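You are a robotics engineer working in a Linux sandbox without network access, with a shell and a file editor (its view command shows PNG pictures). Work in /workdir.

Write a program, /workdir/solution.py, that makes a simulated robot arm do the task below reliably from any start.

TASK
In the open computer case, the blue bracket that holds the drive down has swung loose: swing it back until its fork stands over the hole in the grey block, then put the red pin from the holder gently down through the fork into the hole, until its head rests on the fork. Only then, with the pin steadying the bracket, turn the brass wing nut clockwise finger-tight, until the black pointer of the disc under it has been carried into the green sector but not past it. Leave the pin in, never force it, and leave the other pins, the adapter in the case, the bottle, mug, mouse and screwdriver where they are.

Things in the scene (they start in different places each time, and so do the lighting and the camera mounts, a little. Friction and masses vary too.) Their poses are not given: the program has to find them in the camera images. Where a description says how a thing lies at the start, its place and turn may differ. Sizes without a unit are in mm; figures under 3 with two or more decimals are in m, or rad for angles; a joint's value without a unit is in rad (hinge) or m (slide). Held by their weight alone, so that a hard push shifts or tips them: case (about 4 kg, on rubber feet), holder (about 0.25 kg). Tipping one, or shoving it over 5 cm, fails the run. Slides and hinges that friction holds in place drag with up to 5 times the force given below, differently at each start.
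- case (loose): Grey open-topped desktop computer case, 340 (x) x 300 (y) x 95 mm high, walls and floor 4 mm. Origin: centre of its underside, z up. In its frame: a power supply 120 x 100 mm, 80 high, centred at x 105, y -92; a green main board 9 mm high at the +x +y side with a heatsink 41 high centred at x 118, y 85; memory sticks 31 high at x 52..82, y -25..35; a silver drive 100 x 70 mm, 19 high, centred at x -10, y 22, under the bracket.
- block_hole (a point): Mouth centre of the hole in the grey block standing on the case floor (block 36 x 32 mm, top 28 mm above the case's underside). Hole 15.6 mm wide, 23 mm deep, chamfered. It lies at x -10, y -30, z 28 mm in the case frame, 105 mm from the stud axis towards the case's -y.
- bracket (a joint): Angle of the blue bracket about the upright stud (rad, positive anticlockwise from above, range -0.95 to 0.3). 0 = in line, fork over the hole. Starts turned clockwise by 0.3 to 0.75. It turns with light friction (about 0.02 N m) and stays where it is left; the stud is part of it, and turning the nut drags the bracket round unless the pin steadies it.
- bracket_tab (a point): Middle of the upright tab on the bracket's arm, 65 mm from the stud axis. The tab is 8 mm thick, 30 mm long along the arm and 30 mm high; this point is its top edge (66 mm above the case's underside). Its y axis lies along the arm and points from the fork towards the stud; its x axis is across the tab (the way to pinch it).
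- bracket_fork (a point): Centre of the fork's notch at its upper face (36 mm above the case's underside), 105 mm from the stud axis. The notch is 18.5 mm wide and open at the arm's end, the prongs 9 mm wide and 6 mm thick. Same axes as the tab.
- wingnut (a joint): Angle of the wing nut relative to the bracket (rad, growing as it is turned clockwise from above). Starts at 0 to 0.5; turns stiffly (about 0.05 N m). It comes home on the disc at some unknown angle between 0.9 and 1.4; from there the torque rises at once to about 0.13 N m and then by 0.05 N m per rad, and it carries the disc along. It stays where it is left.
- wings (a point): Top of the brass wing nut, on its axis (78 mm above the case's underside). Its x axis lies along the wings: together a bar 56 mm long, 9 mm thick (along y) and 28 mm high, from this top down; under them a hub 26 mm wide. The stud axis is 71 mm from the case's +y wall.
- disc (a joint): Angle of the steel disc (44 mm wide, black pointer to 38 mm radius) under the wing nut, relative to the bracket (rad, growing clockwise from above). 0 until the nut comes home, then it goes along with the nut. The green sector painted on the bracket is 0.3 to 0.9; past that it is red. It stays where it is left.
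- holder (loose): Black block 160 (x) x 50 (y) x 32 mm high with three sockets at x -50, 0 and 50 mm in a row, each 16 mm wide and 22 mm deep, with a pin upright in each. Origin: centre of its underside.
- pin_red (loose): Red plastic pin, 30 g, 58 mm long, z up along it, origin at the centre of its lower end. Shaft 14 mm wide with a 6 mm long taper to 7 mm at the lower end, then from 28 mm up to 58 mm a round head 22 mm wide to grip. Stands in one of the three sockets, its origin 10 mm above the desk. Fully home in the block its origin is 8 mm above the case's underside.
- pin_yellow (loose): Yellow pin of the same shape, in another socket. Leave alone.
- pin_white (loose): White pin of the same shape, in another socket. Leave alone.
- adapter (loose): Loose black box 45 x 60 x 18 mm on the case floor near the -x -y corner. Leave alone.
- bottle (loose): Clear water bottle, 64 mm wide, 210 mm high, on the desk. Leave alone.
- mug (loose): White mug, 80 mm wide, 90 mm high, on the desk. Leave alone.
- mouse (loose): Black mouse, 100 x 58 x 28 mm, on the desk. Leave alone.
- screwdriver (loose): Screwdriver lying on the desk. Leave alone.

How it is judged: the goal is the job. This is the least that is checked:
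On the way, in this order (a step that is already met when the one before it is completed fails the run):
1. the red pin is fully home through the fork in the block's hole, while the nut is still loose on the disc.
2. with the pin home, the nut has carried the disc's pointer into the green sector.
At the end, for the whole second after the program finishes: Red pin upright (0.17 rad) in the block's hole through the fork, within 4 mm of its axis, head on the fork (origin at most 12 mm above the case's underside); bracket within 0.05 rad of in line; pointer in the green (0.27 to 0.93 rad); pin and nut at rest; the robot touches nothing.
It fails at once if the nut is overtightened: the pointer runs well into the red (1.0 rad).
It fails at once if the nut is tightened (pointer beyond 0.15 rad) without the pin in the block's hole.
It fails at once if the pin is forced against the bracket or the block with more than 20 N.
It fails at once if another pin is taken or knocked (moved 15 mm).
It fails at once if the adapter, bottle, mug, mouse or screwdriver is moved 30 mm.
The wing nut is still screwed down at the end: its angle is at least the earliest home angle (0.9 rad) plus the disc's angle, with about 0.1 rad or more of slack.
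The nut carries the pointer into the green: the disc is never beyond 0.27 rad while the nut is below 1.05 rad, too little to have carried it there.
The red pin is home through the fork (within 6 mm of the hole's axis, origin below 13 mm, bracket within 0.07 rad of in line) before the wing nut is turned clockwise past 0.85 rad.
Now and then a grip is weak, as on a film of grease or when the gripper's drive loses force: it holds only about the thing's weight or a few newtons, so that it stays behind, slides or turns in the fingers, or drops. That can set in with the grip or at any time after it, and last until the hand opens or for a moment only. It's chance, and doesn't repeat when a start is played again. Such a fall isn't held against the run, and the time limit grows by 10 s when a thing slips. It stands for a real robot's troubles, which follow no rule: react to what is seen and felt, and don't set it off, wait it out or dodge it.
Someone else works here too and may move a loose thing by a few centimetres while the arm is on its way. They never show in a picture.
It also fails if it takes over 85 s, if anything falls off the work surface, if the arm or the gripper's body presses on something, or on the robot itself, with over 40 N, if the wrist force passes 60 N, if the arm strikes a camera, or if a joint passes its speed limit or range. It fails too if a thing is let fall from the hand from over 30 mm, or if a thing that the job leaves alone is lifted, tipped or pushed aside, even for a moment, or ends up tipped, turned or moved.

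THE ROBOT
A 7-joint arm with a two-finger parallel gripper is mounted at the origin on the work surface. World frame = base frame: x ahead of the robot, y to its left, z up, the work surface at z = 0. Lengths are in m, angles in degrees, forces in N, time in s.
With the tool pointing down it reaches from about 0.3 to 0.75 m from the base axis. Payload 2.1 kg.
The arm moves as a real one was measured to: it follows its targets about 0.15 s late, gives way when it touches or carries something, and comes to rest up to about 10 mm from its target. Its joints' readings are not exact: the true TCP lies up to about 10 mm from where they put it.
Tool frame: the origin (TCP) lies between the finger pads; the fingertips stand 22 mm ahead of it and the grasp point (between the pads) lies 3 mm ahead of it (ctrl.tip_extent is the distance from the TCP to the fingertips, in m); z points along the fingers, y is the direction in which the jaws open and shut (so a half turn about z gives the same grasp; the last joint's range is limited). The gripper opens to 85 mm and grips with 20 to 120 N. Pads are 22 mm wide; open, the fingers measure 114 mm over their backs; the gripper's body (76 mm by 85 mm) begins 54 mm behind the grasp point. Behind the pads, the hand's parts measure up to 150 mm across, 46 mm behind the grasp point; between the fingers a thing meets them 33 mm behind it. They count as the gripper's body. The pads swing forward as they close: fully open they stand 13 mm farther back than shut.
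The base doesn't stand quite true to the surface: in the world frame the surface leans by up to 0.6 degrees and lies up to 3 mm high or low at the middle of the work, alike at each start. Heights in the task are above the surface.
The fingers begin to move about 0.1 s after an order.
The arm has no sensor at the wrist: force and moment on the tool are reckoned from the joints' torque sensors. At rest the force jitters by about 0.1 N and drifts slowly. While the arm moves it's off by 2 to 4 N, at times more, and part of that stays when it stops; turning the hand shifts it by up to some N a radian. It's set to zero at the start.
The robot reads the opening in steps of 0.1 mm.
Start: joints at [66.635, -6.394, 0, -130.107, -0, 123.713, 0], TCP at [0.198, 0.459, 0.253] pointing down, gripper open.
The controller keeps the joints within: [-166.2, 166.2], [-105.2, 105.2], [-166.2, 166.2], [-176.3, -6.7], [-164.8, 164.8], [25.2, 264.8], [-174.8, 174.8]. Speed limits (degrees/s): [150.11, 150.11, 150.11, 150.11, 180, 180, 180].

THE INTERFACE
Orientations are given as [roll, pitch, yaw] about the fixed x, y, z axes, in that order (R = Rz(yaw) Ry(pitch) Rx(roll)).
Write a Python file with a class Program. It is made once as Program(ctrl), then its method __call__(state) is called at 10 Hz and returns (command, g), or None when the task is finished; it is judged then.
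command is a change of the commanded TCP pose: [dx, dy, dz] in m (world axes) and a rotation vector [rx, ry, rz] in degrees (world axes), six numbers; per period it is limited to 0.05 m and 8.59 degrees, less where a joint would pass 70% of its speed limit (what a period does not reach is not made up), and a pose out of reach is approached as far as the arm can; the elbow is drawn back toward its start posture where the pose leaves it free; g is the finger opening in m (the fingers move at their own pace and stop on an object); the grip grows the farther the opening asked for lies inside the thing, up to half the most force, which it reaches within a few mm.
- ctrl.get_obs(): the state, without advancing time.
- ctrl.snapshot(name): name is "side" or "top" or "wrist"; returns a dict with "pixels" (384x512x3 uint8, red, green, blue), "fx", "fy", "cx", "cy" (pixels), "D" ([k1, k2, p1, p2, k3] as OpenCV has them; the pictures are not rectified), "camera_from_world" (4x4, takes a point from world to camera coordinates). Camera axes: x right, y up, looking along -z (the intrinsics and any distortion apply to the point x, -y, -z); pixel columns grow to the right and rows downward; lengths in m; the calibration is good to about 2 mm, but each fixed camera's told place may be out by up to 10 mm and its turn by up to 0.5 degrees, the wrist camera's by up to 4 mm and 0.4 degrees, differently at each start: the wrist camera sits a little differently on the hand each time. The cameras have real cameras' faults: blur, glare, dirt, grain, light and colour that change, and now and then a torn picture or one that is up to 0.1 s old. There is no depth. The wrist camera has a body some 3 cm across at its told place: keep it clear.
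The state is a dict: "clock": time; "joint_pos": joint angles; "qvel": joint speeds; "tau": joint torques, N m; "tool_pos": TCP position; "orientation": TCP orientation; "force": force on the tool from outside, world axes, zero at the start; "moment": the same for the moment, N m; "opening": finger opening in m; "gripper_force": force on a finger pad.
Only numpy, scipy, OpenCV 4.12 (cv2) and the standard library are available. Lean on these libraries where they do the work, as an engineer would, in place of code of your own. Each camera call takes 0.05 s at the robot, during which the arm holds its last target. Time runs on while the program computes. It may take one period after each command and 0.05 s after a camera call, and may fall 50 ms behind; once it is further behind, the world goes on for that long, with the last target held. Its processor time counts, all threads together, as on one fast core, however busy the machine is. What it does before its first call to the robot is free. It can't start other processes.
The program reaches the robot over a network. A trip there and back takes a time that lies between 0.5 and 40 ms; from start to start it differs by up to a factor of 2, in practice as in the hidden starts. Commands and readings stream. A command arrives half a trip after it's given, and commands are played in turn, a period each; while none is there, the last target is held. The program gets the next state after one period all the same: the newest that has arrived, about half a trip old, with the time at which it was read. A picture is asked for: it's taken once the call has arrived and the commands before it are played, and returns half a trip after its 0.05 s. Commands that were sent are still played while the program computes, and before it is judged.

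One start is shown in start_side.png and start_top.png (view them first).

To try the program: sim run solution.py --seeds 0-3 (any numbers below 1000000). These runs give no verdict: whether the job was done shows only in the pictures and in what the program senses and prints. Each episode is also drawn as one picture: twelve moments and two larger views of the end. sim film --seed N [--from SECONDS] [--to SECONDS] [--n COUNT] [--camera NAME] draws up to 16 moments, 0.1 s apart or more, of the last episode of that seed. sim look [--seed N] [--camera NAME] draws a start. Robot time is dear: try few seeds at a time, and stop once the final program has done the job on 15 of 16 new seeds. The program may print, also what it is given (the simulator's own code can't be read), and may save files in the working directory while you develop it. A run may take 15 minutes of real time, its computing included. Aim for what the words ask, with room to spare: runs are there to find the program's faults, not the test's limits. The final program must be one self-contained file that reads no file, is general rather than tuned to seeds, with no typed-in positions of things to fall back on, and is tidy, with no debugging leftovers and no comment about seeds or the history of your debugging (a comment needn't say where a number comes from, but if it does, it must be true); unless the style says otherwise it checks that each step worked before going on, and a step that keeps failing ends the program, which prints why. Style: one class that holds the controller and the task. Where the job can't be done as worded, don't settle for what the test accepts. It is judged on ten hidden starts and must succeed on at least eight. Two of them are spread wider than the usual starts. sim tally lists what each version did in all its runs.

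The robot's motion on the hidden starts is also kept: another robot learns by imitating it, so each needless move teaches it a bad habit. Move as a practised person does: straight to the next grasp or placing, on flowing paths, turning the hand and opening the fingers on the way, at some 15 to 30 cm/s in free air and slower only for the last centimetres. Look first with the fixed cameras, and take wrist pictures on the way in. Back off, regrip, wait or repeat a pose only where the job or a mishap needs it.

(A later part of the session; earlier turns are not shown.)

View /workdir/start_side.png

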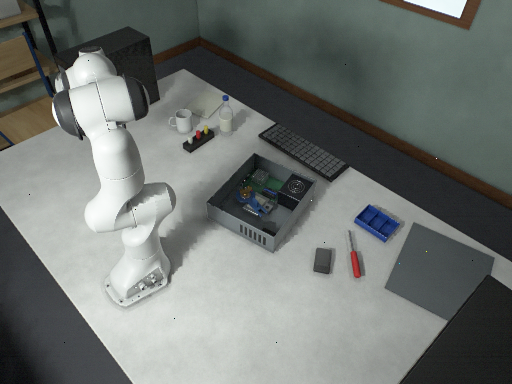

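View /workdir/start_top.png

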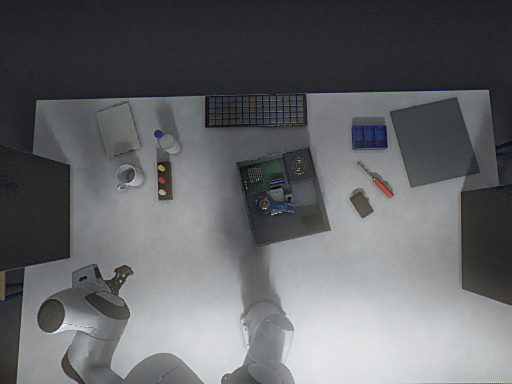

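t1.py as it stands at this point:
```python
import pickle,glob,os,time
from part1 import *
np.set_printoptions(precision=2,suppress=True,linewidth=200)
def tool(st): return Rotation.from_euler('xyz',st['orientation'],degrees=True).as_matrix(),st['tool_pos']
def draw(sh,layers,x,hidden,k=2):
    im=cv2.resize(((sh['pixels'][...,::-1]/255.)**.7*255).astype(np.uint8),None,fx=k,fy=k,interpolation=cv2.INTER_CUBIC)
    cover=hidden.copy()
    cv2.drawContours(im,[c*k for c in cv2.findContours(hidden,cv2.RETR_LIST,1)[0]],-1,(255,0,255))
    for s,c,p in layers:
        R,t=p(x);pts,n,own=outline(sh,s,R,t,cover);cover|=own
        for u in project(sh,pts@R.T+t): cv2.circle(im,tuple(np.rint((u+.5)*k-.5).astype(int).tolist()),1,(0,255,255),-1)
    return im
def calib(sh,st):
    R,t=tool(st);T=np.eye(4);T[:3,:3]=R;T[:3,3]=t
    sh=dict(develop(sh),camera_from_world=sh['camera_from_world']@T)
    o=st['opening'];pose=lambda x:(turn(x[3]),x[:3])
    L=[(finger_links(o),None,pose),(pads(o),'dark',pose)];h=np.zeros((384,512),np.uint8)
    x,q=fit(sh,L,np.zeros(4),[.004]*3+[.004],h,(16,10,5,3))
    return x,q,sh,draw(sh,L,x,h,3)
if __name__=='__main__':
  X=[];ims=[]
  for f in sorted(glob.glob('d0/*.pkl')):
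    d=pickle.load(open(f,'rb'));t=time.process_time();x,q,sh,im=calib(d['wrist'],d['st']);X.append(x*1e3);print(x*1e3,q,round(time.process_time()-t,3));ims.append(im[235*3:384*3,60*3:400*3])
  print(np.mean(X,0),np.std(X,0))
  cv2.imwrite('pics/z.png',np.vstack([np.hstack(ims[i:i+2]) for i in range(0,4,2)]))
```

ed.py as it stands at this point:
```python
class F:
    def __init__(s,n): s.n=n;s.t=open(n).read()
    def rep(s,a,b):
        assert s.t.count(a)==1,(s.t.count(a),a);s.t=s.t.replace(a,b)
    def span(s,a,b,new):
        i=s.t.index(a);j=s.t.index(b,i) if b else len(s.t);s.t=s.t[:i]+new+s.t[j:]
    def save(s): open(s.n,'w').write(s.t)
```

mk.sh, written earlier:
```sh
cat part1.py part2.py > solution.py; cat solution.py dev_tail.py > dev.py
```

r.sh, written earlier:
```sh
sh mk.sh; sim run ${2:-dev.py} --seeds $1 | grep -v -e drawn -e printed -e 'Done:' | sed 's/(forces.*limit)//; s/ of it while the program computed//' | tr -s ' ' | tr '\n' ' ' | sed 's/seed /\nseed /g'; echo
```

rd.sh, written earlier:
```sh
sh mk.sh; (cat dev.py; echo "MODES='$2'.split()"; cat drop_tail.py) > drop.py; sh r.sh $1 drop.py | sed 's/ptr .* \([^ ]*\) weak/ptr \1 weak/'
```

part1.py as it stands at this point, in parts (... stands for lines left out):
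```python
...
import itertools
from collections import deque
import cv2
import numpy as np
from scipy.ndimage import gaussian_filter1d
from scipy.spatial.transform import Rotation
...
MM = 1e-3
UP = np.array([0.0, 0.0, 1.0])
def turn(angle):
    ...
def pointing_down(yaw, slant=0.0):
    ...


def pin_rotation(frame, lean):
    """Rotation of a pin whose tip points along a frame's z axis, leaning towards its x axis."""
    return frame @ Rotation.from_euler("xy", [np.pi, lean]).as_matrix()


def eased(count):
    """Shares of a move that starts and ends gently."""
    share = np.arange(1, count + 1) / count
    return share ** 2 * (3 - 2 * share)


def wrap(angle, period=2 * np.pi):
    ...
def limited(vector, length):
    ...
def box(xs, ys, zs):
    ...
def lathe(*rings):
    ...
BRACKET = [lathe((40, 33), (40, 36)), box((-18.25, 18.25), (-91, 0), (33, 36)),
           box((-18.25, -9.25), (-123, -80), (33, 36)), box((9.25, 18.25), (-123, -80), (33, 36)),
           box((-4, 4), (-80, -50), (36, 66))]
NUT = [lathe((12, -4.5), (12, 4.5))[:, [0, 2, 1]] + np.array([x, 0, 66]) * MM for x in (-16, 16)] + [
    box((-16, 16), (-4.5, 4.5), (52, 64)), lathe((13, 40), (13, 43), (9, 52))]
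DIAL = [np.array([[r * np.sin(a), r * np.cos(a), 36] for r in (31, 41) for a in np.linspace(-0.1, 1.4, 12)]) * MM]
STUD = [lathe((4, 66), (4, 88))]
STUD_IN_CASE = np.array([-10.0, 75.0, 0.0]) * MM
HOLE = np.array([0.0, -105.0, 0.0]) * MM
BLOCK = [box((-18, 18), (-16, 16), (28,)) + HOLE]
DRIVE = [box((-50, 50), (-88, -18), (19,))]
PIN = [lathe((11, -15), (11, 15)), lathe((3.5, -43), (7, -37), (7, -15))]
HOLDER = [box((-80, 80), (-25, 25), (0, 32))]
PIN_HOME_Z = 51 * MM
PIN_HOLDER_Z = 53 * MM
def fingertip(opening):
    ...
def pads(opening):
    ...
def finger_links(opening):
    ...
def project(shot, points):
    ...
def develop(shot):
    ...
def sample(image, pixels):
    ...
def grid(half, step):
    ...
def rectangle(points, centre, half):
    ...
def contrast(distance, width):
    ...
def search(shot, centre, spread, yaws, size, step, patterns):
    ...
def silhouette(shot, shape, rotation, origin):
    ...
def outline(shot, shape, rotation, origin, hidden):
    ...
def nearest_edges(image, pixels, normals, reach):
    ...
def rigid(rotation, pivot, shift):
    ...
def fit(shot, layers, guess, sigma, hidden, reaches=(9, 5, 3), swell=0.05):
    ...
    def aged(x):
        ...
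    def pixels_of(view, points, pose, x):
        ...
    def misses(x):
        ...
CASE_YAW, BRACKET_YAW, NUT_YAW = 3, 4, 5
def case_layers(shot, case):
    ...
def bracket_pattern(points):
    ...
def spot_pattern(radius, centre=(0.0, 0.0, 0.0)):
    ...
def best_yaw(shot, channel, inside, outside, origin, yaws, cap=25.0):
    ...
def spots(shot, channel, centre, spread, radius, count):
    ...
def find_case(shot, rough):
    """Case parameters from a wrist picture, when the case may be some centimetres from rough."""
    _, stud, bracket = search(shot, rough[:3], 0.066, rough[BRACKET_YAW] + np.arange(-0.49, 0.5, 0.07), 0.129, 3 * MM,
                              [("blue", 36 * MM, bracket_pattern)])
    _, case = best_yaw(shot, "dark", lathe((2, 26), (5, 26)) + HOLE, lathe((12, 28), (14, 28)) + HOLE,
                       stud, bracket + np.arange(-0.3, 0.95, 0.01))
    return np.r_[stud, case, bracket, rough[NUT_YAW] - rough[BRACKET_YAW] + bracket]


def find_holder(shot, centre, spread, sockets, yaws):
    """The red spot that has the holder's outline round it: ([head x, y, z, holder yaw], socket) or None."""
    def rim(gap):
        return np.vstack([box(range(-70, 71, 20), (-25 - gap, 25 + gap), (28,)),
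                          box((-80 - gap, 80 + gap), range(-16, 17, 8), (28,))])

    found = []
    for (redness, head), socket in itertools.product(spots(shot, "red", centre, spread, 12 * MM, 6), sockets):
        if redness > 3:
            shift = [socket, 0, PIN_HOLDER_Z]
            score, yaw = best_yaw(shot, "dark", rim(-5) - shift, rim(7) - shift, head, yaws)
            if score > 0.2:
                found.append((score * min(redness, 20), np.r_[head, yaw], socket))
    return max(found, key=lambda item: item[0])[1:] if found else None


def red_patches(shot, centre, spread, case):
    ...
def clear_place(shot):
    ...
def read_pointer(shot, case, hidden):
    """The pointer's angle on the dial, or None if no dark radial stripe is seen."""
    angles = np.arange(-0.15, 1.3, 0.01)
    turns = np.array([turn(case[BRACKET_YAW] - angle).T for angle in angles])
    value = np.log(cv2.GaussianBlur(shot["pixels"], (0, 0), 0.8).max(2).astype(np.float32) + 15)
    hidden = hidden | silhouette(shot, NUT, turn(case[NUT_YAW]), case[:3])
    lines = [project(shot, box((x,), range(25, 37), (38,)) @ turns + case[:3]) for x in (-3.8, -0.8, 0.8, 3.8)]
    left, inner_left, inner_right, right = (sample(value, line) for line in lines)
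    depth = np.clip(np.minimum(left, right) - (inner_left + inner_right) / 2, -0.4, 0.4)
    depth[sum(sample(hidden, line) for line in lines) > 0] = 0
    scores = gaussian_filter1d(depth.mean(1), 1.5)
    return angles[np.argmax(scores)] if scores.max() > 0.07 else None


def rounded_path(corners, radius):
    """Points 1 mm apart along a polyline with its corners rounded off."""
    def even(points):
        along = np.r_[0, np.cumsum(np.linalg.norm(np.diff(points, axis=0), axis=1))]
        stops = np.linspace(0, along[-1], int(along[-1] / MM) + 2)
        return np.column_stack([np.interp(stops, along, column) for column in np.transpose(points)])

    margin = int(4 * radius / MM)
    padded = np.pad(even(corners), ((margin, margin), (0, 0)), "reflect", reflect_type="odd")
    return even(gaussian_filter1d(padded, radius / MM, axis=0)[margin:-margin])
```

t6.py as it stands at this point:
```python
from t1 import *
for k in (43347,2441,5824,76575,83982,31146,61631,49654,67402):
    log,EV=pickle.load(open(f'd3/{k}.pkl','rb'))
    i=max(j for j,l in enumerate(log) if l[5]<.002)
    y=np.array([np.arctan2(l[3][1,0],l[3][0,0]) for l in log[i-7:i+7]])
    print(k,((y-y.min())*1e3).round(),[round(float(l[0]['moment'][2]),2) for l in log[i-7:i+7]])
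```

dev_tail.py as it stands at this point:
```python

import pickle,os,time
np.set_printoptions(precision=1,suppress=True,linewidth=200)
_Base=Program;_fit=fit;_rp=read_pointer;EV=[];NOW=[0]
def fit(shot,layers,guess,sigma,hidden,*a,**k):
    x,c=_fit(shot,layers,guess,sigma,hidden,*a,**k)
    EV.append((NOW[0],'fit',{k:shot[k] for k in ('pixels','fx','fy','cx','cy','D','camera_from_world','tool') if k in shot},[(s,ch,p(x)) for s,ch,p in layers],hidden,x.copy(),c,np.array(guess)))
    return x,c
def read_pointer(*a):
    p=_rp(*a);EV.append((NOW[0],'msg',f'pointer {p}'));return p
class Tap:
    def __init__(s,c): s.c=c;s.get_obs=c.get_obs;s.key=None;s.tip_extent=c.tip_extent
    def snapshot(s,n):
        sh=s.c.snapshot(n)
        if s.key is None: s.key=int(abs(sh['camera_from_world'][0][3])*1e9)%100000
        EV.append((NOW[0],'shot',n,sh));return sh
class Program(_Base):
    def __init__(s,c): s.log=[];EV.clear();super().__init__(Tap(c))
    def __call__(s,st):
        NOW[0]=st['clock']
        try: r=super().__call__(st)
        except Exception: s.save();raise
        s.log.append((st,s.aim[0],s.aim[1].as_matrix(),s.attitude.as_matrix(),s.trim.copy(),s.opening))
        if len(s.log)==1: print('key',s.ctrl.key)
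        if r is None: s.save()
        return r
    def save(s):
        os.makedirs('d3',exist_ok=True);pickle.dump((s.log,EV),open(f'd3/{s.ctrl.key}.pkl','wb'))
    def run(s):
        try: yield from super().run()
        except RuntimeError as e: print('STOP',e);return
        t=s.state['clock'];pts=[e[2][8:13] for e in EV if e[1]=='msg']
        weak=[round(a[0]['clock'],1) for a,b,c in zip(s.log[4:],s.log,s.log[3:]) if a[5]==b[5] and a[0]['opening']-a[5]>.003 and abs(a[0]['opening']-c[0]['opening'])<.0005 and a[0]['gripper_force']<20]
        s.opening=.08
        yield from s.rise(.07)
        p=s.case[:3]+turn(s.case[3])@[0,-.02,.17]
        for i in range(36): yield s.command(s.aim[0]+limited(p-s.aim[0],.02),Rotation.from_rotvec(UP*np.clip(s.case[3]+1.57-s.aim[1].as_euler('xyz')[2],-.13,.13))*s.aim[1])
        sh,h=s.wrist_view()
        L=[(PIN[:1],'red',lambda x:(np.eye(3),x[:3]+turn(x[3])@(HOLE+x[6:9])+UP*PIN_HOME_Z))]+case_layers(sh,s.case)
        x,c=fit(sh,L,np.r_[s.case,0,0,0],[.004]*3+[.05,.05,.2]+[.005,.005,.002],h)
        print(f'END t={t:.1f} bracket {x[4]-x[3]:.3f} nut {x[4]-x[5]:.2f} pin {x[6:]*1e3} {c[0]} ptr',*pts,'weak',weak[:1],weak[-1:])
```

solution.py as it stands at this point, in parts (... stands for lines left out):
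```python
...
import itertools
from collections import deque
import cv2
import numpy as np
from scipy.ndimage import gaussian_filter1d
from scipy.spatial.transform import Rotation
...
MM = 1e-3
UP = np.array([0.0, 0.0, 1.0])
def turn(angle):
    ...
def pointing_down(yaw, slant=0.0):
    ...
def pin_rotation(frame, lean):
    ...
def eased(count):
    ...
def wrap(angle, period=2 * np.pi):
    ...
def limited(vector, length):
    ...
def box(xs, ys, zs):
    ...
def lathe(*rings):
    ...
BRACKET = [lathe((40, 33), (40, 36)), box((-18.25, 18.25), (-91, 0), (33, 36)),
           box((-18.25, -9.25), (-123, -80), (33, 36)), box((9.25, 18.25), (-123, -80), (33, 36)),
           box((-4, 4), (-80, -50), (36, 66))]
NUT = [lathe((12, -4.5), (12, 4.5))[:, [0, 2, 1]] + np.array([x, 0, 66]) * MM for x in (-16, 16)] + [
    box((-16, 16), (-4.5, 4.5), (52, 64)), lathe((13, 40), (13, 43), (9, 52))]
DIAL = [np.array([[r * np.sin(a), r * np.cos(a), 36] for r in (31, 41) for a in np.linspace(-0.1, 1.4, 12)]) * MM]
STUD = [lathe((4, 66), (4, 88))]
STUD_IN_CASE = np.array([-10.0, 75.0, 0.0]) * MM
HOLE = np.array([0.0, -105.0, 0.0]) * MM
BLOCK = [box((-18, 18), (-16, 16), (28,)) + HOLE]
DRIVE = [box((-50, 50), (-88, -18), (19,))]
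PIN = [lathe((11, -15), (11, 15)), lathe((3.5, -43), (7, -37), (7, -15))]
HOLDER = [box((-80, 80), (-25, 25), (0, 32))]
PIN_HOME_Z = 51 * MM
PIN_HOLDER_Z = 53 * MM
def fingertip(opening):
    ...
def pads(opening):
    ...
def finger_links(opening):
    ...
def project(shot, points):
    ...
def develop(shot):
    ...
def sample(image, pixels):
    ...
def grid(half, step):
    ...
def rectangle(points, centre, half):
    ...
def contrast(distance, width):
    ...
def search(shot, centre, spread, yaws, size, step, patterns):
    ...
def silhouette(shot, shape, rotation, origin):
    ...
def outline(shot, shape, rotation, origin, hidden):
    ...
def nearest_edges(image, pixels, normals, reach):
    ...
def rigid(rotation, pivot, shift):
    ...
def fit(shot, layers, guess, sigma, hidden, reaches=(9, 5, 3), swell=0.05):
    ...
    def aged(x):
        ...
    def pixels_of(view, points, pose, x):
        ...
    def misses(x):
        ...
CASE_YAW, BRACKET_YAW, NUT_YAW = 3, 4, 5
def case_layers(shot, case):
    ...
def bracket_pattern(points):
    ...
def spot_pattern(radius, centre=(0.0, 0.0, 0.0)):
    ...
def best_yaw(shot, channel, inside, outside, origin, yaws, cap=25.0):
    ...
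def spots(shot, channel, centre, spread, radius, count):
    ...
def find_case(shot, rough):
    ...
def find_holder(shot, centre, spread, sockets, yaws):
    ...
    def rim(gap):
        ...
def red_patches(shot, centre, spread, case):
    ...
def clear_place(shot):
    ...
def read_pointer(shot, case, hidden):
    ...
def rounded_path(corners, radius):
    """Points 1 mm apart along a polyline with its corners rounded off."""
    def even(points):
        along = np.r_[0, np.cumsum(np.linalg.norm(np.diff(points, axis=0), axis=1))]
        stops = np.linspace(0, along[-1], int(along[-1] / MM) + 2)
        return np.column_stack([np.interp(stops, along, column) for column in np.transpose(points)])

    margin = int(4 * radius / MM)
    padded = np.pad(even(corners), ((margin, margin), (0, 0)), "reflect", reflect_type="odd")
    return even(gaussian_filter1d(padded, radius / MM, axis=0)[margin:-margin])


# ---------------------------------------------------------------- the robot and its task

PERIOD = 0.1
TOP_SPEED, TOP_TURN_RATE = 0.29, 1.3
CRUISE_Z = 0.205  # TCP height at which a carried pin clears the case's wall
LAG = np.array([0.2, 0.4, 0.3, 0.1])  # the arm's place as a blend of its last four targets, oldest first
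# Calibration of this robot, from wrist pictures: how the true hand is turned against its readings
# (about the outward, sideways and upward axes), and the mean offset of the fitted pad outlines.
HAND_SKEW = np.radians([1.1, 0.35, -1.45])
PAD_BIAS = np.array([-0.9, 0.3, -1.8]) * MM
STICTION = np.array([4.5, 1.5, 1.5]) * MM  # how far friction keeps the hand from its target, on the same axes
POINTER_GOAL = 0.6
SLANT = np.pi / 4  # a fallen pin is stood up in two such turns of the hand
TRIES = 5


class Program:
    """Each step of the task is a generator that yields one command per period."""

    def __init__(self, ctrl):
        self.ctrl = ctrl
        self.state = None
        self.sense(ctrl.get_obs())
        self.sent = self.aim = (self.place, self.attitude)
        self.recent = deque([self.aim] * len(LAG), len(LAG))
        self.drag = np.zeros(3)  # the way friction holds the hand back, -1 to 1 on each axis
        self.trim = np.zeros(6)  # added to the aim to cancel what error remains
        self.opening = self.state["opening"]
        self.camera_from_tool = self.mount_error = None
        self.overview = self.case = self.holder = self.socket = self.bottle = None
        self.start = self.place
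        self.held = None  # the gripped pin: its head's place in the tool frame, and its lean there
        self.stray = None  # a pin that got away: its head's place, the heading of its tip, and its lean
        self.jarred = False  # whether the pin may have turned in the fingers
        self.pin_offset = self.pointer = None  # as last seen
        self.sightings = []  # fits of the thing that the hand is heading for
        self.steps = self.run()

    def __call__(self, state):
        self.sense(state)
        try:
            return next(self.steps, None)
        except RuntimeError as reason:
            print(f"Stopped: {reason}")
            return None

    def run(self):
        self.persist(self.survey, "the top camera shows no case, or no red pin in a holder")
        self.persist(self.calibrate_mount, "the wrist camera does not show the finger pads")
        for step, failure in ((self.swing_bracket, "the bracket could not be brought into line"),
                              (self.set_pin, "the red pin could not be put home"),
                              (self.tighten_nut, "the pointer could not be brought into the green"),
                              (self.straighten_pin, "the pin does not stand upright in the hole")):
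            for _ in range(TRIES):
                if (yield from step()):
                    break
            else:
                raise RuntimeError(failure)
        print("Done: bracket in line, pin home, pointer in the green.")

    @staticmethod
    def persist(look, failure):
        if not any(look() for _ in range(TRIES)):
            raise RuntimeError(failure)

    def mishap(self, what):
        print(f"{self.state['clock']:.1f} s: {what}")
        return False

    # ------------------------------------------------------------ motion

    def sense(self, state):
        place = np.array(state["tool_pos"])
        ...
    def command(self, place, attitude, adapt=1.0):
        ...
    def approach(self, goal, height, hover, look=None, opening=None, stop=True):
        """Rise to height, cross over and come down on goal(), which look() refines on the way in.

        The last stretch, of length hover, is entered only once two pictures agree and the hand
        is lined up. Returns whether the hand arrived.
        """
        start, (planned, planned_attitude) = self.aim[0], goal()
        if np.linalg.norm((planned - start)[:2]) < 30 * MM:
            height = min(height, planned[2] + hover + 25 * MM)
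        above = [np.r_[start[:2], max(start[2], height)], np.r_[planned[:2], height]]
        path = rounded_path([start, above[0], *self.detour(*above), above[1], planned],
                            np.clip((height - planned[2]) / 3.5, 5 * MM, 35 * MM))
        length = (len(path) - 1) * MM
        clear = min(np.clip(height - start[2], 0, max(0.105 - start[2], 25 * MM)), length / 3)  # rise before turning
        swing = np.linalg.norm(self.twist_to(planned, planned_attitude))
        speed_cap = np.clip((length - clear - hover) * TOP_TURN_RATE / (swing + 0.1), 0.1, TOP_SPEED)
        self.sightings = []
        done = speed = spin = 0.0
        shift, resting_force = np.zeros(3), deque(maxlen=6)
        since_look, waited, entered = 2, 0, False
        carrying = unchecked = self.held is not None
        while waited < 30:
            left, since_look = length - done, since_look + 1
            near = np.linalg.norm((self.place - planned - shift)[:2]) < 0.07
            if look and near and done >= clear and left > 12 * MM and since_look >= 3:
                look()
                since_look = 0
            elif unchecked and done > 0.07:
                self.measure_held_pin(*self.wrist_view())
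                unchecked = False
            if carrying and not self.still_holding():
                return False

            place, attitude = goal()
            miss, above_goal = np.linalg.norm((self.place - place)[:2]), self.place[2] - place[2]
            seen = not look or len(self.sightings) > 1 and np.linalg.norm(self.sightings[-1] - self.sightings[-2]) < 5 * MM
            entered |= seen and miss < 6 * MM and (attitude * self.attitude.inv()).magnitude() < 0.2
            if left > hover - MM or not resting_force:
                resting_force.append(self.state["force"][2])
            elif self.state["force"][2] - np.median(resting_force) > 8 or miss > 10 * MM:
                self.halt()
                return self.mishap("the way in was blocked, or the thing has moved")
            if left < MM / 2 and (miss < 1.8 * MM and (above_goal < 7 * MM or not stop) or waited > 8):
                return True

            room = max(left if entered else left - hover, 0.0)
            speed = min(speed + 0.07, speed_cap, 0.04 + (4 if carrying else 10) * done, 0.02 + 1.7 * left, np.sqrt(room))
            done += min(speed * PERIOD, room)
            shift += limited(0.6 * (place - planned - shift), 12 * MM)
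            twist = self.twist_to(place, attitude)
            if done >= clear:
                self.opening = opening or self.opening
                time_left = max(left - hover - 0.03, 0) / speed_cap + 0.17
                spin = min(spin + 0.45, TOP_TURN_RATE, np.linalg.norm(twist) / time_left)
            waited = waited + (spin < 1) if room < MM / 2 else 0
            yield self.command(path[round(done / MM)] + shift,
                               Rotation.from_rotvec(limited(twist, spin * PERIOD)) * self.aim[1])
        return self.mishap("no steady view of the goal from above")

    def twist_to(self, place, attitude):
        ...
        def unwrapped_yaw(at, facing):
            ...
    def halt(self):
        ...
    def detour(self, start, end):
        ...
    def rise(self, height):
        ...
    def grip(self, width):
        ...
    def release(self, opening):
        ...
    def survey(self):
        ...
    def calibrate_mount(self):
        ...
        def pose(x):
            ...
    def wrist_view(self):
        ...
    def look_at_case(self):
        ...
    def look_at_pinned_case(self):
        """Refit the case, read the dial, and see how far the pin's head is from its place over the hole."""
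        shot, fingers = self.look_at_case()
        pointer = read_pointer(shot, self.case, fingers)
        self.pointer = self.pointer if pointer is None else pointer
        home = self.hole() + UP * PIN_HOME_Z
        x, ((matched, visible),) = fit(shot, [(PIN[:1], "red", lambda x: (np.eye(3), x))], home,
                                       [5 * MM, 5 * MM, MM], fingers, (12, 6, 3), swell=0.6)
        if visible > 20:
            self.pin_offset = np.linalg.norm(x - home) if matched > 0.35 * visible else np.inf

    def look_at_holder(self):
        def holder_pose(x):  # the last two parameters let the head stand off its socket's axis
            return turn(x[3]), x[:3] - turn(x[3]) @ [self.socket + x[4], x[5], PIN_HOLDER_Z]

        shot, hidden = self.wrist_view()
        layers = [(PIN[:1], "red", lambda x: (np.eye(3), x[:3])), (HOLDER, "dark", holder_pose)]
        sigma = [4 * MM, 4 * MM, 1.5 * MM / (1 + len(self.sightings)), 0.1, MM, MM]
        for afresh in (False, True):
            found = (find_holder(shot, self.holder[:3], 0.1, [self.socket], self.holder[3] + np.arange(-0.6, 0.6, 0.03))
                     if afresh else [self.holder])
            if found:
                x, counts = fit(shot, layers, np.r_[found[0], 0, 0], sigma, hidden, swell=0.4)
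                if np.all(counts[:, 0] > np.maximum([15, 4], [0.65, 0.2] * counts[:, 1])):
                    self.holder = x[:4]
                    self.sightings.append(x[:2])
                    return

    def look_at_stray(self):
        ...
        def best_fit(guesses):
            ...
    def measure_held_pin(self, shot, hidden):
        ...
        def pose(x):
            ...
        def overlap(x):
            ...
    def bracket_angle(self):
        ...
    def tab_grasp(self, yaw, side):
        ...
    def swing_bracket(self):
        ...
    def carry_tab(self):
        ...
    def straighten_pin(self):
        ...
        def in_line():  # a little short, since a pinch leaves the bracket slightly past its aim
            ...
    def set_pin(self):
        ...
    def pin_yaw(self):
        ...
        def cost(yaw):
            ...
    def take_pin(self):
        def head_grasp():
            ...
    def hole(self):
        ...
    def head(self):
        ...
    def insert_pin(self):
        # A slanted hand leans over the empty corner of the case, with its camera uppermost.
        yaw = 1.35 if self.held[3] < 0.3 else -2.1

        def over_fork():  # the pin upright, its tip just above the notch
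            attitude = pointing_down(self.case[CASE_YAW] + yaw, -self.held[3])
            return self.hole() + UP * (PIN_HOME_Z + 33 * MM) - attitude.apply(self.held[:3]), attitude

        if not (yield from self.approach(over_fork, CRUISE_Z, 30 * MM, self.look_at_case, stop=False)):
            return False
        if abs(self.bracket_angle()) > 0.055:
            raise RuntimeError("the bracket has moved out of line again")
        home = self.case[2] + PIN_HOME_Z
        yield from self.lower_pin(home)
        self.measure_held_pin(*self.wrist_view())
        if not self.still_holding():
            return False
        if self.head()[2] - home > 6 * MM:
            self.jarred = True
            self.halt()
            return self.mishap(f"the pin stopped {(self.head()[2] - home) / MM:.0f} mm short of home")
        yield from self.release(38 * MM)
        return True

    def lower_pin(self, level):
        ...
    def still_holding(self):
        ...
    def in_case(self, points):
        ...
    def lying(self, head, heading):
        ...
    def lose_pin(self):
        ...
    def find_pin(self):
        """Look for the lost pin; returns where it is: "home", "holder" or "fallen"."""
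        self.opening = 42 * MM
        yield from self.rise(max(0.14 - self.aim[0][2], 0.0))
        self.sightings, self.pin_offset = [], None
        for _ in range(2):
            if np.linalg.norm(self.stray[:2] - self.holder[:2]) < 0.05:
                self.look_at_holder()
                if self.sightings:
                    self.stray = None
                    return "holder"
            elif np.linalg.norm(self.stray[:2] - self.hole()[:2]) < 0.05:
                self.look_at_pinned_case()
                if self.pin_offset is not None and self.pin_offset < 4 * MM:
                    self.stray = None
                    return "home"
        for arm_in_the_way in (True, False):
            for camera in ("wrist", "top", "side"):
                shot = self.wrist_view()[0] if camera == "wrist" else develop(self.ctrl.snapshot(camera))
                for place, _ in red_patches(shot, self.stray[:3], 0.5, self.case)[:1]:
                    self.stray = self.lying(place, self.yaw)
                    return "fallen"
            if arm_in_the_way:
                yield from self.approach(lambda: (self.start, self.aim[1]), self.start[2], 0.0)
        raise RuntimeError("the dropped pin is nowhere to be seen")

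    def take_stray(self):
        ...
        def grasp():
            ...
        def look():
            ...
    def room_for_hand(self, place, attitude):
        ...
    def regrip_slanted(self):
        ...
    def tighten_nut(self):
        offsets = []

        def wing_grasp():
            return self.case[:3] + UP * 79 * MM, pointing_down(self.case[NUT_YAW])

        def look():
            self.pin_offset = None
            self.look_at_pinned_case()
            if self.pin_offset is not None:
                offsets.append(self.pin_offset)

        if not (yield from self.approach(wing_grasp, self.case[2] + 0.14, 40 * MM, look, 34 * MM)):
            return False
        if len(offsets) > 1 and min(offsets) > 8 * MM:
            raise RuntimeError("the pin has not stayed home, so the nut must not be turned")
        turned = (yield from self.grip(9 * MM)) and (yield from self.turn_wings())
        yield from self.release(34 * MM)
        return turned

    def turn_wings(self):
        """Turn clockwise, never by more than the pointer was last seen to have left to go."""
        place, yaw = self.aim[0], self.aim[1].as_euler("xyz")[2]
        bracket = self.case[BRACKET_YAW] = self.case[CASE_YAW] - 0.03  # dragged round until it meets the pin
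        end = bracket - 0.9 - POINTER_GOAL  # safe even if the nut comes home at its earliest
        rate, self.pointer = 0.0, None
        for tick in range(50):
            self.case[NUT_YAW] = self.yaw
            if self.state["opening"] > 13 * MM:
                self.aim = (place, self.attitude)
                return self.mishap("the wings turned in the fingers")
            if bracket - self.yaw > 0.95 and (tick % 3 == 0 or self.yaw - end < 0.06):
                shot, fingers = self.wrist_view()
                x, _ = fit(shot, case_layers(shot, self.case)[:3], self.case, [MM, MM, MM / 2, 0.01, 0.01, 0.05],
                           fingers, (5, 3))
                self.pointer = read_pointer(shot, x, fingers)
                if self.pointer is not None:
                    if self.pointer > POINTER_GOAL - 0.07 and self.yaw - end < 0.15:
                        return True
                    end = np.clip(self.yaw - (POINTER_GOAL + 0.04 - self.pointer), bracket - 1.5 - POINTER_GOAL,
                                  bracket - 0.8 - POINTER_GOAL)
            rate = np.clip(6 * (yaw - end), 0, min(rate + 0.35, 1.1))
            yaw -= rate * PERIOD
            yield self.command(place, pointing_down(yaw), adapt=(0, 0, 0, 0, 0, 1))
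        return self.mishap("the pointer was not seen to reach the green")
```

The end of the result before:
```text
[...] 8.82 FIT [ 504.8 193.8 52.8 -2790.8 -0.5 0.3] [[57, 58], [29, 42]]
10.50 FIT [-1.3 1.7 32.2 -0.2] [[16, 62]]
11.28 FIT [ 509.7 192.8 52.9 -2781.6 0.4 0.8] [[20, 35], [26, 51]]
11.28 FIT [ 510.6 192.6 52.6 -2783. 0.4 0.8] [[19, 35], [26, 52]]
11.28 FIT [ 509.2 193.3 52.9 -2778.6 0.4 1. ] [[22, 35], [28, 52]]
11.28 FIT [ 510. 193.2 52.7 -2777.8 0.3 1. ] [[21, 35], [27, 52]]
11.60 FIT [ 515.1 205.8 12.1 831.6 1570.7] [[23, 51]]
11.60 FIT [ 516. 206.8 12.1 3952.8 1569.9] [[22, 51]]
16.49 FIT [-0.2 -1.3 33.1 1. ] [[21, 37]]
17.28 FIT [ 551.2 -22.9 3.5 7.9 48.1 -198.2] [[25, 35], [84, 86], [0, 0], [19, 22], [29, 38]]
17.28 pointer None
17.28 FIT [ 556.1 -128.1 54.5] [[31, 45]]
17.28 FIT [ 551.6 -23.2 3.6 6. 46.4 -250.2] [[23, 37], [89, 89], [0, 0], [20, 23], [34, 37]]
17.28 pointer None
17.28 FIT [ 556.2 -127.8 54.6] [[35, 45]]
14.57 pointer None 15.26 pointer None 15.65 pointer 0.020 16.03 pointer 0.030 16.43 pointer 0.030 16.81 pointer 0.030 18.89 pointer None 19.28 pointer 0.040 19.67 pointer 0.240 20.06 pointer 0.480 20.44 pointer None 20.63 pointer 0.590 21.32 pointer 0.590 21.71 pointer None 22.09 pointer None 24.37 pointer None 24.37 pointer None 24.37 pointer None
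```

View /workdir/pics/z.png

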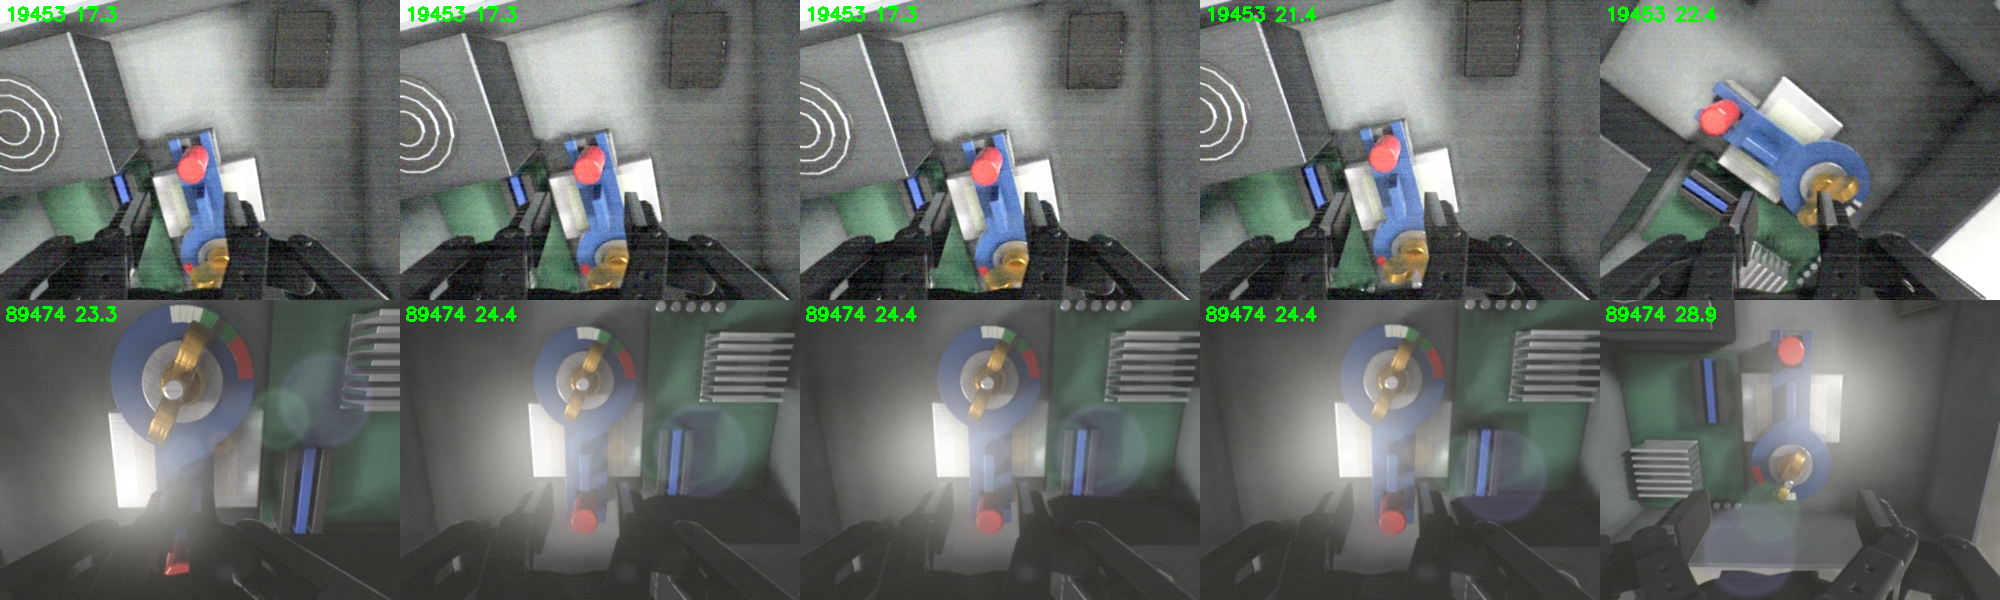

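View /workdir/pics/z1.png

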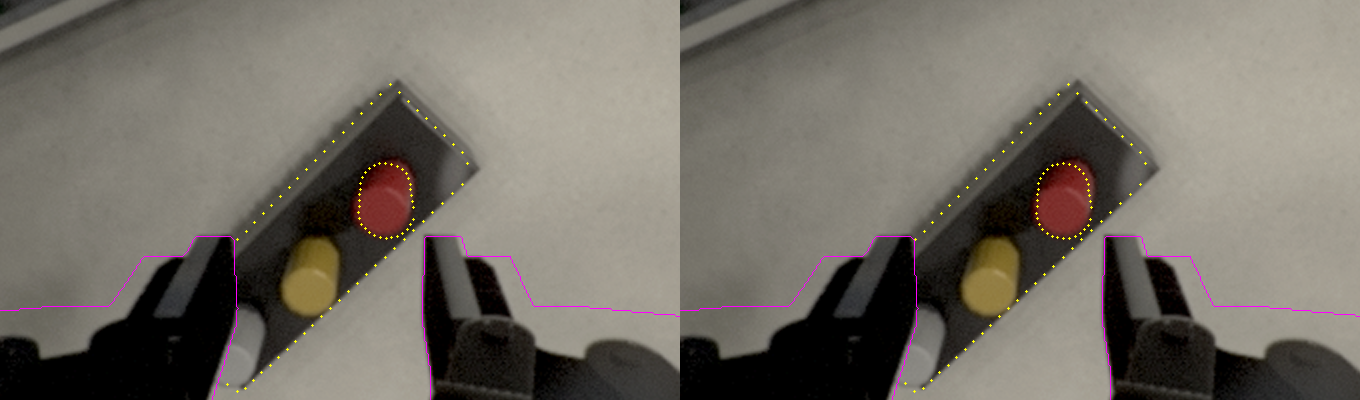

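```bash
cd /workdir; cat > t8.py <<'E'
from t1 import *
def rp(shot,case,hidden,k):
    angles = np.arange(-0.15, 1.3, 0.01)
    turns = np.array([turn(case[4] - angle).T for angle in angles])
    rgb=cv2.GaussianBlur(shot["pixels"], (0, 0), 0.8).astype(np.float32)+15
    value = np.log(rgb.max(2))+k*np.log(rgb.max(2)/rgb.min(2))
    hidden = hidden | silhouette(shot, NUT, turn(case[5]), case[:3])
    lines = [project(shot, box((x,), range(25, 38), (38,)) @ turns + case[:3]) for x in (-3.8, -0.8, 0.8, 3.8)]
    l,a,b,r = (sample(value, line) for line in lines)
    depth = np.clip(np.minimum(l,r) - (a+b) / 2, -0.4, 0.4)
    vis=sum(sample(hidden, line) for line in lines) == 0
    s = gaussian_filter1d((depth*vis).sum(1)/np.maximum(vis.sum(1),8), 1.5);i=s.argmax()
    return angles[i],s[i],s[abs(angles-angles[i])>.15].max()
R={0:[],1:[],2:[]};G=[]
for f in sorted(glob.glob('d3/*.pkl')):
    log,EV=pickle.load(open(f,'rb'))
    for e,n in zip(EV,EV[1:]):
        if e[1]=='fit' and n[1]=='msg' and len(e[3])==3:
            for k in R: R[k].append(rp(e[2],e[5],e[4],k))
    H=[l[0] for l in log if .012<l[5]<.015 and l[0]['opening']<.022]
    if H and H[-1]['clock']-H[0]['clock']<9 and H[-1]['tool_pos'][2]<.08:
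        cz=[e[5][2] for e in EV if e[1]=='fit' and len(e[3])>=6 and e[0]<H[-1]['clock']][-1]
        G.append([H[0]['tool_pos'][1]*1e3,(H[0]['tool_pos'][2]-H[-1]['tool_pos'][2]+cz)*1e3+51,max(h['force'][2] for h in H[-8:])-np.median([h['force'][2] for h in H[-20:-8]])])
for k,v in R.items(): v=np.array(v);print(k,len(v),np.percentile(v[:,1],[0,3,10,50]),np.percentile(v[:,2],[50,90,100]),(abs(v[:,0]-np.array(R[1])[:,0])>.05).sum())
print(np.array(sorted(G)).T.round(0))
E
python3 t8.py
```

```text
0 126 [0.02 0.09 0.15 0.33] [0.02 0.07 0.12] 0
1 126 [0.09 0.23 0.3  0.4 ] [0.04 0.1  0.16] 0
2 126 [0.12 0.3  0.36 0.4 ] [0.07 0.13 0.17] 0
[[199. 207. 221. 221. 242. 245. 246. 249. 266. 274. 310. 317. 322. 331. 351. 357. 388. 388. 392. 440.]
 [ 53.  54.  53.  52.  57.  53.  54.  54.  53.  59.  53.  55.  56.  55.  52.  51.  53.  50.  52.  52.]
 [  7.   1.   6.   4.   2.   5.   3.   2.   1.   3.   6.   5.   7.   7.   4.   1.   6.   8.   4.   5.]]
```

```bash
cd /workdir; python3 - <<'E'
from ed import F
f=F('part1.py')
f.span("    value = np.log(cv2.G","def rounded_path",'''    rgb = cv2.GaussianBlur(shot["pixels"], (0, 0), 0.8).astype(np.float32) + 15
    hidden = hidden | silhouette(shot, NUT, turn(case[NUT_YAW]), case[:3])
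    lines = [project(shot, box((x,), range(25, 38), (38,)) @ turns + case[:3]) for x in (-3.8, -0.8, 0.8, 3.8)]
    colours = np.log([sample(rgb, line) for line in lines])
    left, inner_left, inner_right, right = 2 * colours.max(-1) - colours.min(-1)  # low where dark and colourless
    depth = np.clip(np.minimum(left, right) - (inner_left + inner_right) / 2, -0.4, 0.4)
    visible = sum(sample(hidden, line) for line in lines) == 0
    scores = gaussian_filter1d((depth * visible).sum(1) / np.maximum(visible.sum(1), 8), 3)
    return angles[np.argmax(scores)] if scores.max() > 0.15 else None


''')
f.rep("def eased(",'''def leaning(offset):
    """Rotation of a pin that stands in a bore with its head this far off the axis."""
    return Rotation.from_rotvec(np.array([-offset[1], offset[0], 0.0]) / (32 * MM)).as_matrix()


def eased(''')
f.save()
f=F('part2.py')
f.rep("turn(x[3]) @ [self.socket + x[4], x[5], PIN_HOLDER_Z]","[x[4], x[5], 0] - turn(x[3]) @ [self.socket, 0, PIN_HOLDER_Z]")
f.rep("lambda x: (np.eye(3), x[:3])), (HOLDER","lambda x: (leaning(x[4:]), x[:3])), (HOLDER")
f.span("        x, ((matched, visible),) = fit(shot, [(PIN[:1]","    def look_at_holder",'''        x, ((matched, visible),) = fit(shot, [(PIN[:1], "red", lambda x: (leaning(x), home + x))], np.zeros(3),
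                                       [5 * MM, 5 * MM, MM], fingers, (12, 6, 3), swell=0.6)
        if visible > 20:
            self.pin_offset = np.linalg.norm(x) if matched > 0.5 * visible else np.inf

''')
f.rep("self.pin_offset < 4 * MM","self.pin_offset < 7 * MM")
f.rep("""                look()
                since_look = 0
""","""                count = len(self.sightings)
                look()
                since_look, in_view = 0, len(self.sightings) > count
""")
f.rep("since_look, waited, entered = 2, 0, False","since_look, waited, entered, in_view = 2, 0, False, not look")
f.span("            seen = not look","            if left > hover - MM",'''            agreed = len(self.sightings) > 1 and np.linalg.norm(self.sightings[-1] - self.sightings[-2]) < 5 * MM
            if left > hover - MM:
                lined_up = miss < 6 * MM and (attitude * self.attitude.inv()).magnitude() < 0.2
                entered = lined_up and (not look or agreed and in_view)
''')
f.rep("            room = max(left if entered else left - hover, 0.0)\n","""            stand_off = hover if in_view else max(hover, 0.55 * (height - planned[2]))
            room = max(left if entered else left - stand_off, 0.0)
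""")
f.span("    def turn_wings",None,'''    def turn_wings(self):
        """Turn clockwise, never by more than the pointer was last seen to have left to go."""
        place, yaw = self.aim[0], self.aim[1].as_euler("xyz")[2]
        bracket = self.case[BRACKET_YAW] = self.case[CASE_YAW] - 0.035  # dragged round until it meets the pin
        home, carried, rate = NUT_HOME[0], False, 0.0
        for tick in range(50):
            self.case[NUT_YAW], angle = self.yaw, bracket - self.yaw
            if self.state["opening"] > 13 * MM:
                self.aim = (place, self.attitude)
                return self.mishap("the wings turned in the fingers")
            if angle > NUT_HOME[0] and (tick % 3 == 0 or angle > home + POINTER_GOAL - 0.05):
                pointer = self.look_at_dial()
                if pointer is not None:
                    home, carried = np.clip(angle - pointer, NUT_HOME[0] - 0.1, NUT_HOME[1] + 0.1), pointer > 0.2
                elif not carried:
                    home = max(home, np.mean(NUT_HOME))  # ends in the green wherever the nut comes home
                if carried and angle > home + POINTER_GOAL - 0.05:
                    return True
            rate = np.clip(6 * (home + POINTER_GOAL + 0.02 - (bracket - yaw)), 0, min(rate + 0.35, 1.1))
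            yaw -= rate * PERIOD
            yield self.command(place, pointing_down(yaw), adapt=(0, 0, 0, 0, 0, 1))
        return self.mishap("the pointer was not seen to reach the green")

    def look_at_dial(self):
        """Read the pointer past the fingers that hold the wings."""
        shot, fingers = self.wrist_view()
        case, _ = fit(shot, case_layers(shot, self.case)[:4], self.case, [MM, MM, MM / 2, 0.01, 0.01, 0.05],
                      fingers, (5, 3))
        return read_pointer(shot, case, fingers)
''')
f.rep("POINTER_GOAL = 0.6","NUT_HOME = (0.9, 1.4)\nPOINTER_GOAL = 0.6")
f.save()
E
cat > t9.py <<'E'
from t1 import *
rng=np.random.default_rng(0);res={}
for f in sorted(glob.glob('d3/*.pkl')):
    log,EV=pickle.load(open(f,'rb'))
    for e in EV:
        if e[1]=='fit' and len(e[3]) in(6,7) and e[3][0][1] is None and e[2]['tool'][1][2]>.135 and e[6][1][0]>.75*e[6][1][1]:
            op=min(log,key=lambda l:abs(l[0]['clock']-e[0]))[0]['opening'];sh=develop(e[2]);a=rng.uniform(0,7);d=rng.uniform(-.2,.2)
            rough=e[5]+[.04*np.cos(a),.04*np.sin(a),0,d,d,d]
            for cap in (999,25,12):
                g=find_case(dict(sh,blue=np.minimum(sh['blue'],cap)),rough)
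                x,c=fit(sh,case_layers(sh,g),g,[.004,.004,.002,.03,.03,.15],e[4]);fx=c[2:].sum(0)
                ok=c[1,0]>max(35,.62*c[1,1]) and fx[0]>=.3*fx[1];right=np.linalg.norm((x-e[5])[:2])<.012 and abs(x[4]-x[3]-e[5][4]+e[5][3])<.03
                r=res.setdefault((cap,'pin' if op<.025 else 'tab' if op<.032 else 'nut'),[0,0,0]);r[0 if ok and right else 1 if not ok else 2]+=1
print(sorted(res.items()))
E
python3 t9.py
```

```text
[((12, 'nut'), [14, 57, 0]), ((12, 'pin'), [55, 21, 2]), ((12, 'tab'), [49, 2, 1]), ((25, 'nut'), [12, 59, 0]), ((25, 'pin'), [59, 17, 2]), ((25, 'tab'), [51, 0, 1]), ((999, 'nut'), [14, 57, 0]), ((999, 'pin'), [64, 13, 1]), ((999, 'tab'), [51, 0, 1])]
```

```bash
cd /workdir; python3 - <<'E'
from ed import F
f=F('part1.py')
f.span("    _, case = best_yaw(shot, \"dark\", lathe","def find_holder",'''    case = np.r_[stud, rough[CASE_YAW:] + bracket - rough[BRACKET_YAW]]
    if abs(rough[BRACKET_YAW] - rough[CASE_YAW]) > 0.1:  # the hole lies open, somewhere on the fork's circle
        _, case[CASE_YAW] = best_yaw(shot, "dark", lathe((2, 22), (5, 22)) + HOLE, lathe((12, 28), (14, 28)) + HOLE,
                                     stud, bracket + np.arange(-0.3, 0.95, 0.01))
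    return case


''')
f.save()
E
sed -i 's/(999,25,12)/(999,)/' t9.py; python3 t9.py;  sh rd.sh 21 "holder"; sh r.sh 30-37 | sed 's/ptr .* \([^ ]* [^ ]*\) weak/ptr \1 weak/'
```

```text
[((999, 'nut'), [67, 3, 1]), ((999, 'pin'), [70, 7, 1]), ((999, 'tab'), [51, 0, 1])]

seed 21: ran (34.84 s, 0.07 s)  peaks : {'wrist_N': 8.87, 'joint_speed': 0.47}  key 70695  DROP holder  10.8 s: the pin slipped from the fingers  END t=29.1 bracket 0.009 nut 1.76 pin [-0.1 -0.7 -0.6] [36 38] ptr 0.600 weak [10.5] [10.7] 1 run 

seed 30: ran (30.17 s, 0.08 s)  peaks : {'wrist_N': 7.52, 'joint_speed': 0.51}  key 15166  END t=24.4 bracket -0.005 nut 1.88 pin [-1. -0.2 -0.2] [37 38] ptr 0.570 0.550 weak [9.6] [9.6] 
seed 31: ran (33.18 s, 0.07 s)  peaks : {'wrist_N': 8.48, 'joint_speed': 0.51}  key 90344  END t=27.4 bracket 0.010 nut 1.82 pin [ 0.1 -0.2 -0.4] [39 39] ptr 0.570 0.580 weak [] [] 
seed 32: ran (31.7 s, 0.08 s)  peaks : {'wrist_N': 6.88, 'joint_speed': 0.48}  key 37153  END t=25.9 bracket -0.006 nut 1.93 pin [-0.9 -0.1 -0.2] [38 38] ptr 0.580 0.560 weak [] [] 
seed 33: ran (32.8 s, 0.08 s)  peaks : {'wrist_N': 11.15, 'joint_speed': 0.51}  key 11788  END t=27.0 bracket -0.002 nut 1.95 pin [-0.8 -0.9 -0.5] [37 39] ptr 0.580 0.590 weak [] [] 
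seed 34: ran (31.67 s, 0.05 s)  peaks : {'wrist_N': 9.14, 'joint_speed': 0.49}  key 84610  END t=25.9 bracket 0.002 nut 2.10 pin [-0. -0.1 0.4] [36 38] ptr 0.550 0.570 weak [] [] 
seed 35: ran (31.54 s, 0.07 s)  peaks : {'wrist_N': 11.46, 'joint_speed': 0.5}  key 49466  END t=25.8 bracket -0.013 nut 1.64 pin [-1.3 -0. 0.2] [37 38] ptr 0.590 0.580 weak [] [] 
seed 36: ran (31.57 s, 0.07 s)  peaks : {'wrist_N': 8.61, 'joint_speed': 0.5}  key 19938  END t=25.8 bracket 0.004 nut 1.93 pin [-0.2 -0.2 -0.3] [38 38] ptr 0.570 0.560 weak [] [] 
seed 37: ran (30.48 s, 0.08 s)  peaks : {'wrist_N': 7.41, 'joint_speed': 0.51}  key 86569  END t=24.7 bracket 0.011 nut 1.73 pin [ 0.1 -0.1 0.3] [32 38] ptr 0.610 0.610 weak [] [] 8 run
```

```bash
cd /workdir; cat > t10.py <<'E'
import sys
from t1 import *
for k in sys.argv[1:]:
    log,EV=pickle.load(open(f'd3/{k}.pkl','rb'));o=[]
    for a,b in zip(log[:-48],log[1:]):
        if a[5]!=b[5]: o.append(f"\n[{b[0]['clock']:.1f} g{b[5]*1e3:.0f}]")
        o.append(f"{np.linalg.norm(b[0]['tool_pos']-a[0]['tool_pos'])/(b[0]['clock']-a[0]['clock'])*100:.0f}")
    print(*o)
E
python3 t10.py 90344 11788
python3 - <<'E'
from ed import F
f=F('part2.py')
f.rep("""        self.persist(self.survey, "the top camera shows no case, or no red pin in a holder")
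        self.persist(self.calibrate_mount, "the wrist camera does not show the finger pads")
""","""        if not any(self.survey() for _ in range(TRIES)):
            raise RuntimeError("the top camera shows no case, or no red pin in a holder")
        if not any(self.calibrate_mount() for _ in range(TRIES)):
            self.mishap("the finger pads are not seen clearly, so the wrist camera's told place is used")
            self.mount_error = np.zeros(3)
""")
f.span("    @staticmethod\n    def persist","    def mishap","")
f.rep("    def mishap(self, what):\n",'    def mishap(self, what):\n        """Report a setback; returns False, as the outcome of the step that met it."""\n')
f.rep("""        if visible > 20:
            self.pin_offset = np.linalg.norm(x) if matched > 0.5 * visible else np.inf
""","""        head = silhouette(shot, PIN[:1], np.eye(3), home) > fingers
        if matched > max(12, 0.5 * visible):
            self.pin_offset = np.linalg.norm(x)
        elif visible > 20 and np.mean(shot["red"][head] > 8) < 0.3:
            self.pin_offset = np.inf
""")
f.rep("""        if abs(self.bracket_angle()) > 0.055:
            raise RuntimeError("the bracket has moved out of line again")
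""","")
f.rep("""            self.jarred = True
""","""            if abs(self.bracket_angle()) > 0.07:
                raise RuntimeError("the bracket has moved out of line again and blocks the pin")
            self.jarred = True
""")
f.rep("""        turned = (yield from self.grip(9 * MM)) and (yield from self.turn_wings())
""","""        firm = (yield from self.grip(9 * MM)) or self.mishap("no firm grip on the wings")
        turned = firm and (yield from self.turn_wings())
""")
f.rep('["opening"] > 13 * MM','["opening"] > 12 * MM')
f.rep("""        middle = shot""","") if False else None
f.save()
f=F('dev_tail.py')
f.rep("        t=s.state['clock'];","""        sh=develop(s.ctrl.snapshot('top'))
        if s.bottle is not None: print('bottle gap/moved',round(np.linalg.norm(s.bottle-s.holder[:2])*1e3),round(np.linalg.norm(spots(sh,'blue',np.r_[s.bottle,.205],.06,.015,1)[0][1][:2]-s.bottle)*1e3))
        t=s.state['clock'];""")
f.rep("*pts,'weak'","*pts[-2:],'weak'")
f.save()
E
sh mk.sh; cat dev.py > slip.py; cat >> slip.py <<'E'
_P=Program
class Program(_P):
    n=0
    def command(s,*a,**k):
        c,g=super().command(*a,**k)
        if s.n==0 and abs(g-.001)<1e-6 and s.case[3]-s.yaw>(.8 if s.ctrl.key%2 else 1.3): s.n=1
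        if s.n==1:
            if g>.02: s.n=2
            else: g=.018
        return c,g
E
sh r.sh 38-39 slip.py
```

```text
0 1 5 10 17 25 31 32 30 29 29 29 29 29 28 28 27 27 28 29 30 30 29 28 28 24 17 18 16 7 6 8 4 4 4 5 5 
[4.2 g0] 4 3 1 1 0 0 0 1 4 5 4 2 1 0 0 0 0 
[6.0 g30] 0 0 0 1 1 1 
[6.7 g42] 2 7 17 26 33 32 30 32 34 31 28 28 29 29 29 28 28 29 29 29 29 30 29 26 14 17 19 10 7 8 5 5 5 3 3 3 
[10.6 g14] 4 3 2 0 0 0 0 2 5 10 14 18 24 18 20 27 32 33 30 29 29 30 29 29 28 28 28 28 27 28 29 30 30 24 11 13 16 9 7 6 4 4 5 5 4 3 2 1 1 2 3 2 2 2 2 2 2 2 2 2 2 2 2 1 
[17.3 g38] 1 0 0 1 1 1 2 
[18.1 g34] 7 14 16 16 13 12 15 15 12 6 9 13 5 6 5 1 2 1 1 5 9 5 3 2 3 
[21.0 g1] 3 3 2 3 0 0 0 0 0 0 0 0 0 0 0 0 0 0 0 0 0 0 0 0 0 
[23.7 g34] 0 0 0 0 0 
[24.3 g30] 0 1 10 13 17 17 6 6 9 5 4 4 3 4 
[25.9 g0] 4 3 1 0 
[26.3 g36] 0 0 0 1 0 1 4
0 1 6 10 16 24 30 32 30 29 29 29 29 29 29 28 28 28 26 27 28 29 30 30 23 15 17 17 9 10 5 2 1 4 4 4 4 4 
[4.5 g0] 4 3 2 0 0 0 0 1 4 6 7 7 6 6 4 2 
[6.1 g30] 1 0 0 1 1 0 
[6.7 g42] 1 7 16 26 33 33 30 31 32 29 27 27 28 30 30 30 29 29 29 28 26 15 17 19 9 6 8 6 6 6 2 3 3 
[10.4 g14] 3 3 1 1 0 0 0 2 5 10 14 18 24 19 20 27 33 33 30 29 29 30 29 29 28 28 28 28 28 28 23 9 14 16 8 6 7 4 4 5 5 4 4 2 1 1 2 2 2 2 2 2 2 2 2 2 2 2 2 2 0 0 
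[16.9 g38] 0 0 1 3 2 1 1 
[17.7 g34] 7 13 15 14 13 11 11 13 13 10 5 7 12 5 5 7 3 5 7 4 3 3 4 
[20.3 g1] 4 3 1 1 0 0 0 0 0 0 0 0 0 0 0 0 0 0 0 0 0 0 0 0 0 0 0 
[23.3 g34] 0 0 0 0 0 
[23.9 g30] 0 2 10 11 16 17 5 5 9 6 4 4 4 4 
[25.6 g0] 4 3 2 0 
[25.9 g36] 0 0 0 1 0 1 4

seed 38: ran (35.19 s, 0.07 s)  peaks : {'wrist_N': 10.63, 'joint_speed': 0.51}  key 81486  21.8 s: the wings turned in the fingers  bottle gap/moved 262 0  END t=29.3 bracket -0.010 nut 2.05 pin [-0.1 -0.1 0.1] [35 39] ptr 0.570 0.580 weak [] [] 
seed 39: ran (25.42 s, 0.07 s)  peaks : {'wrist_N': 10.89, 'joint_speed': 0.5}  key 33402  21.9 s: the wings turned in the fingers  STOP the pin has not stayed home, so the nut must not be turned 2 run
```

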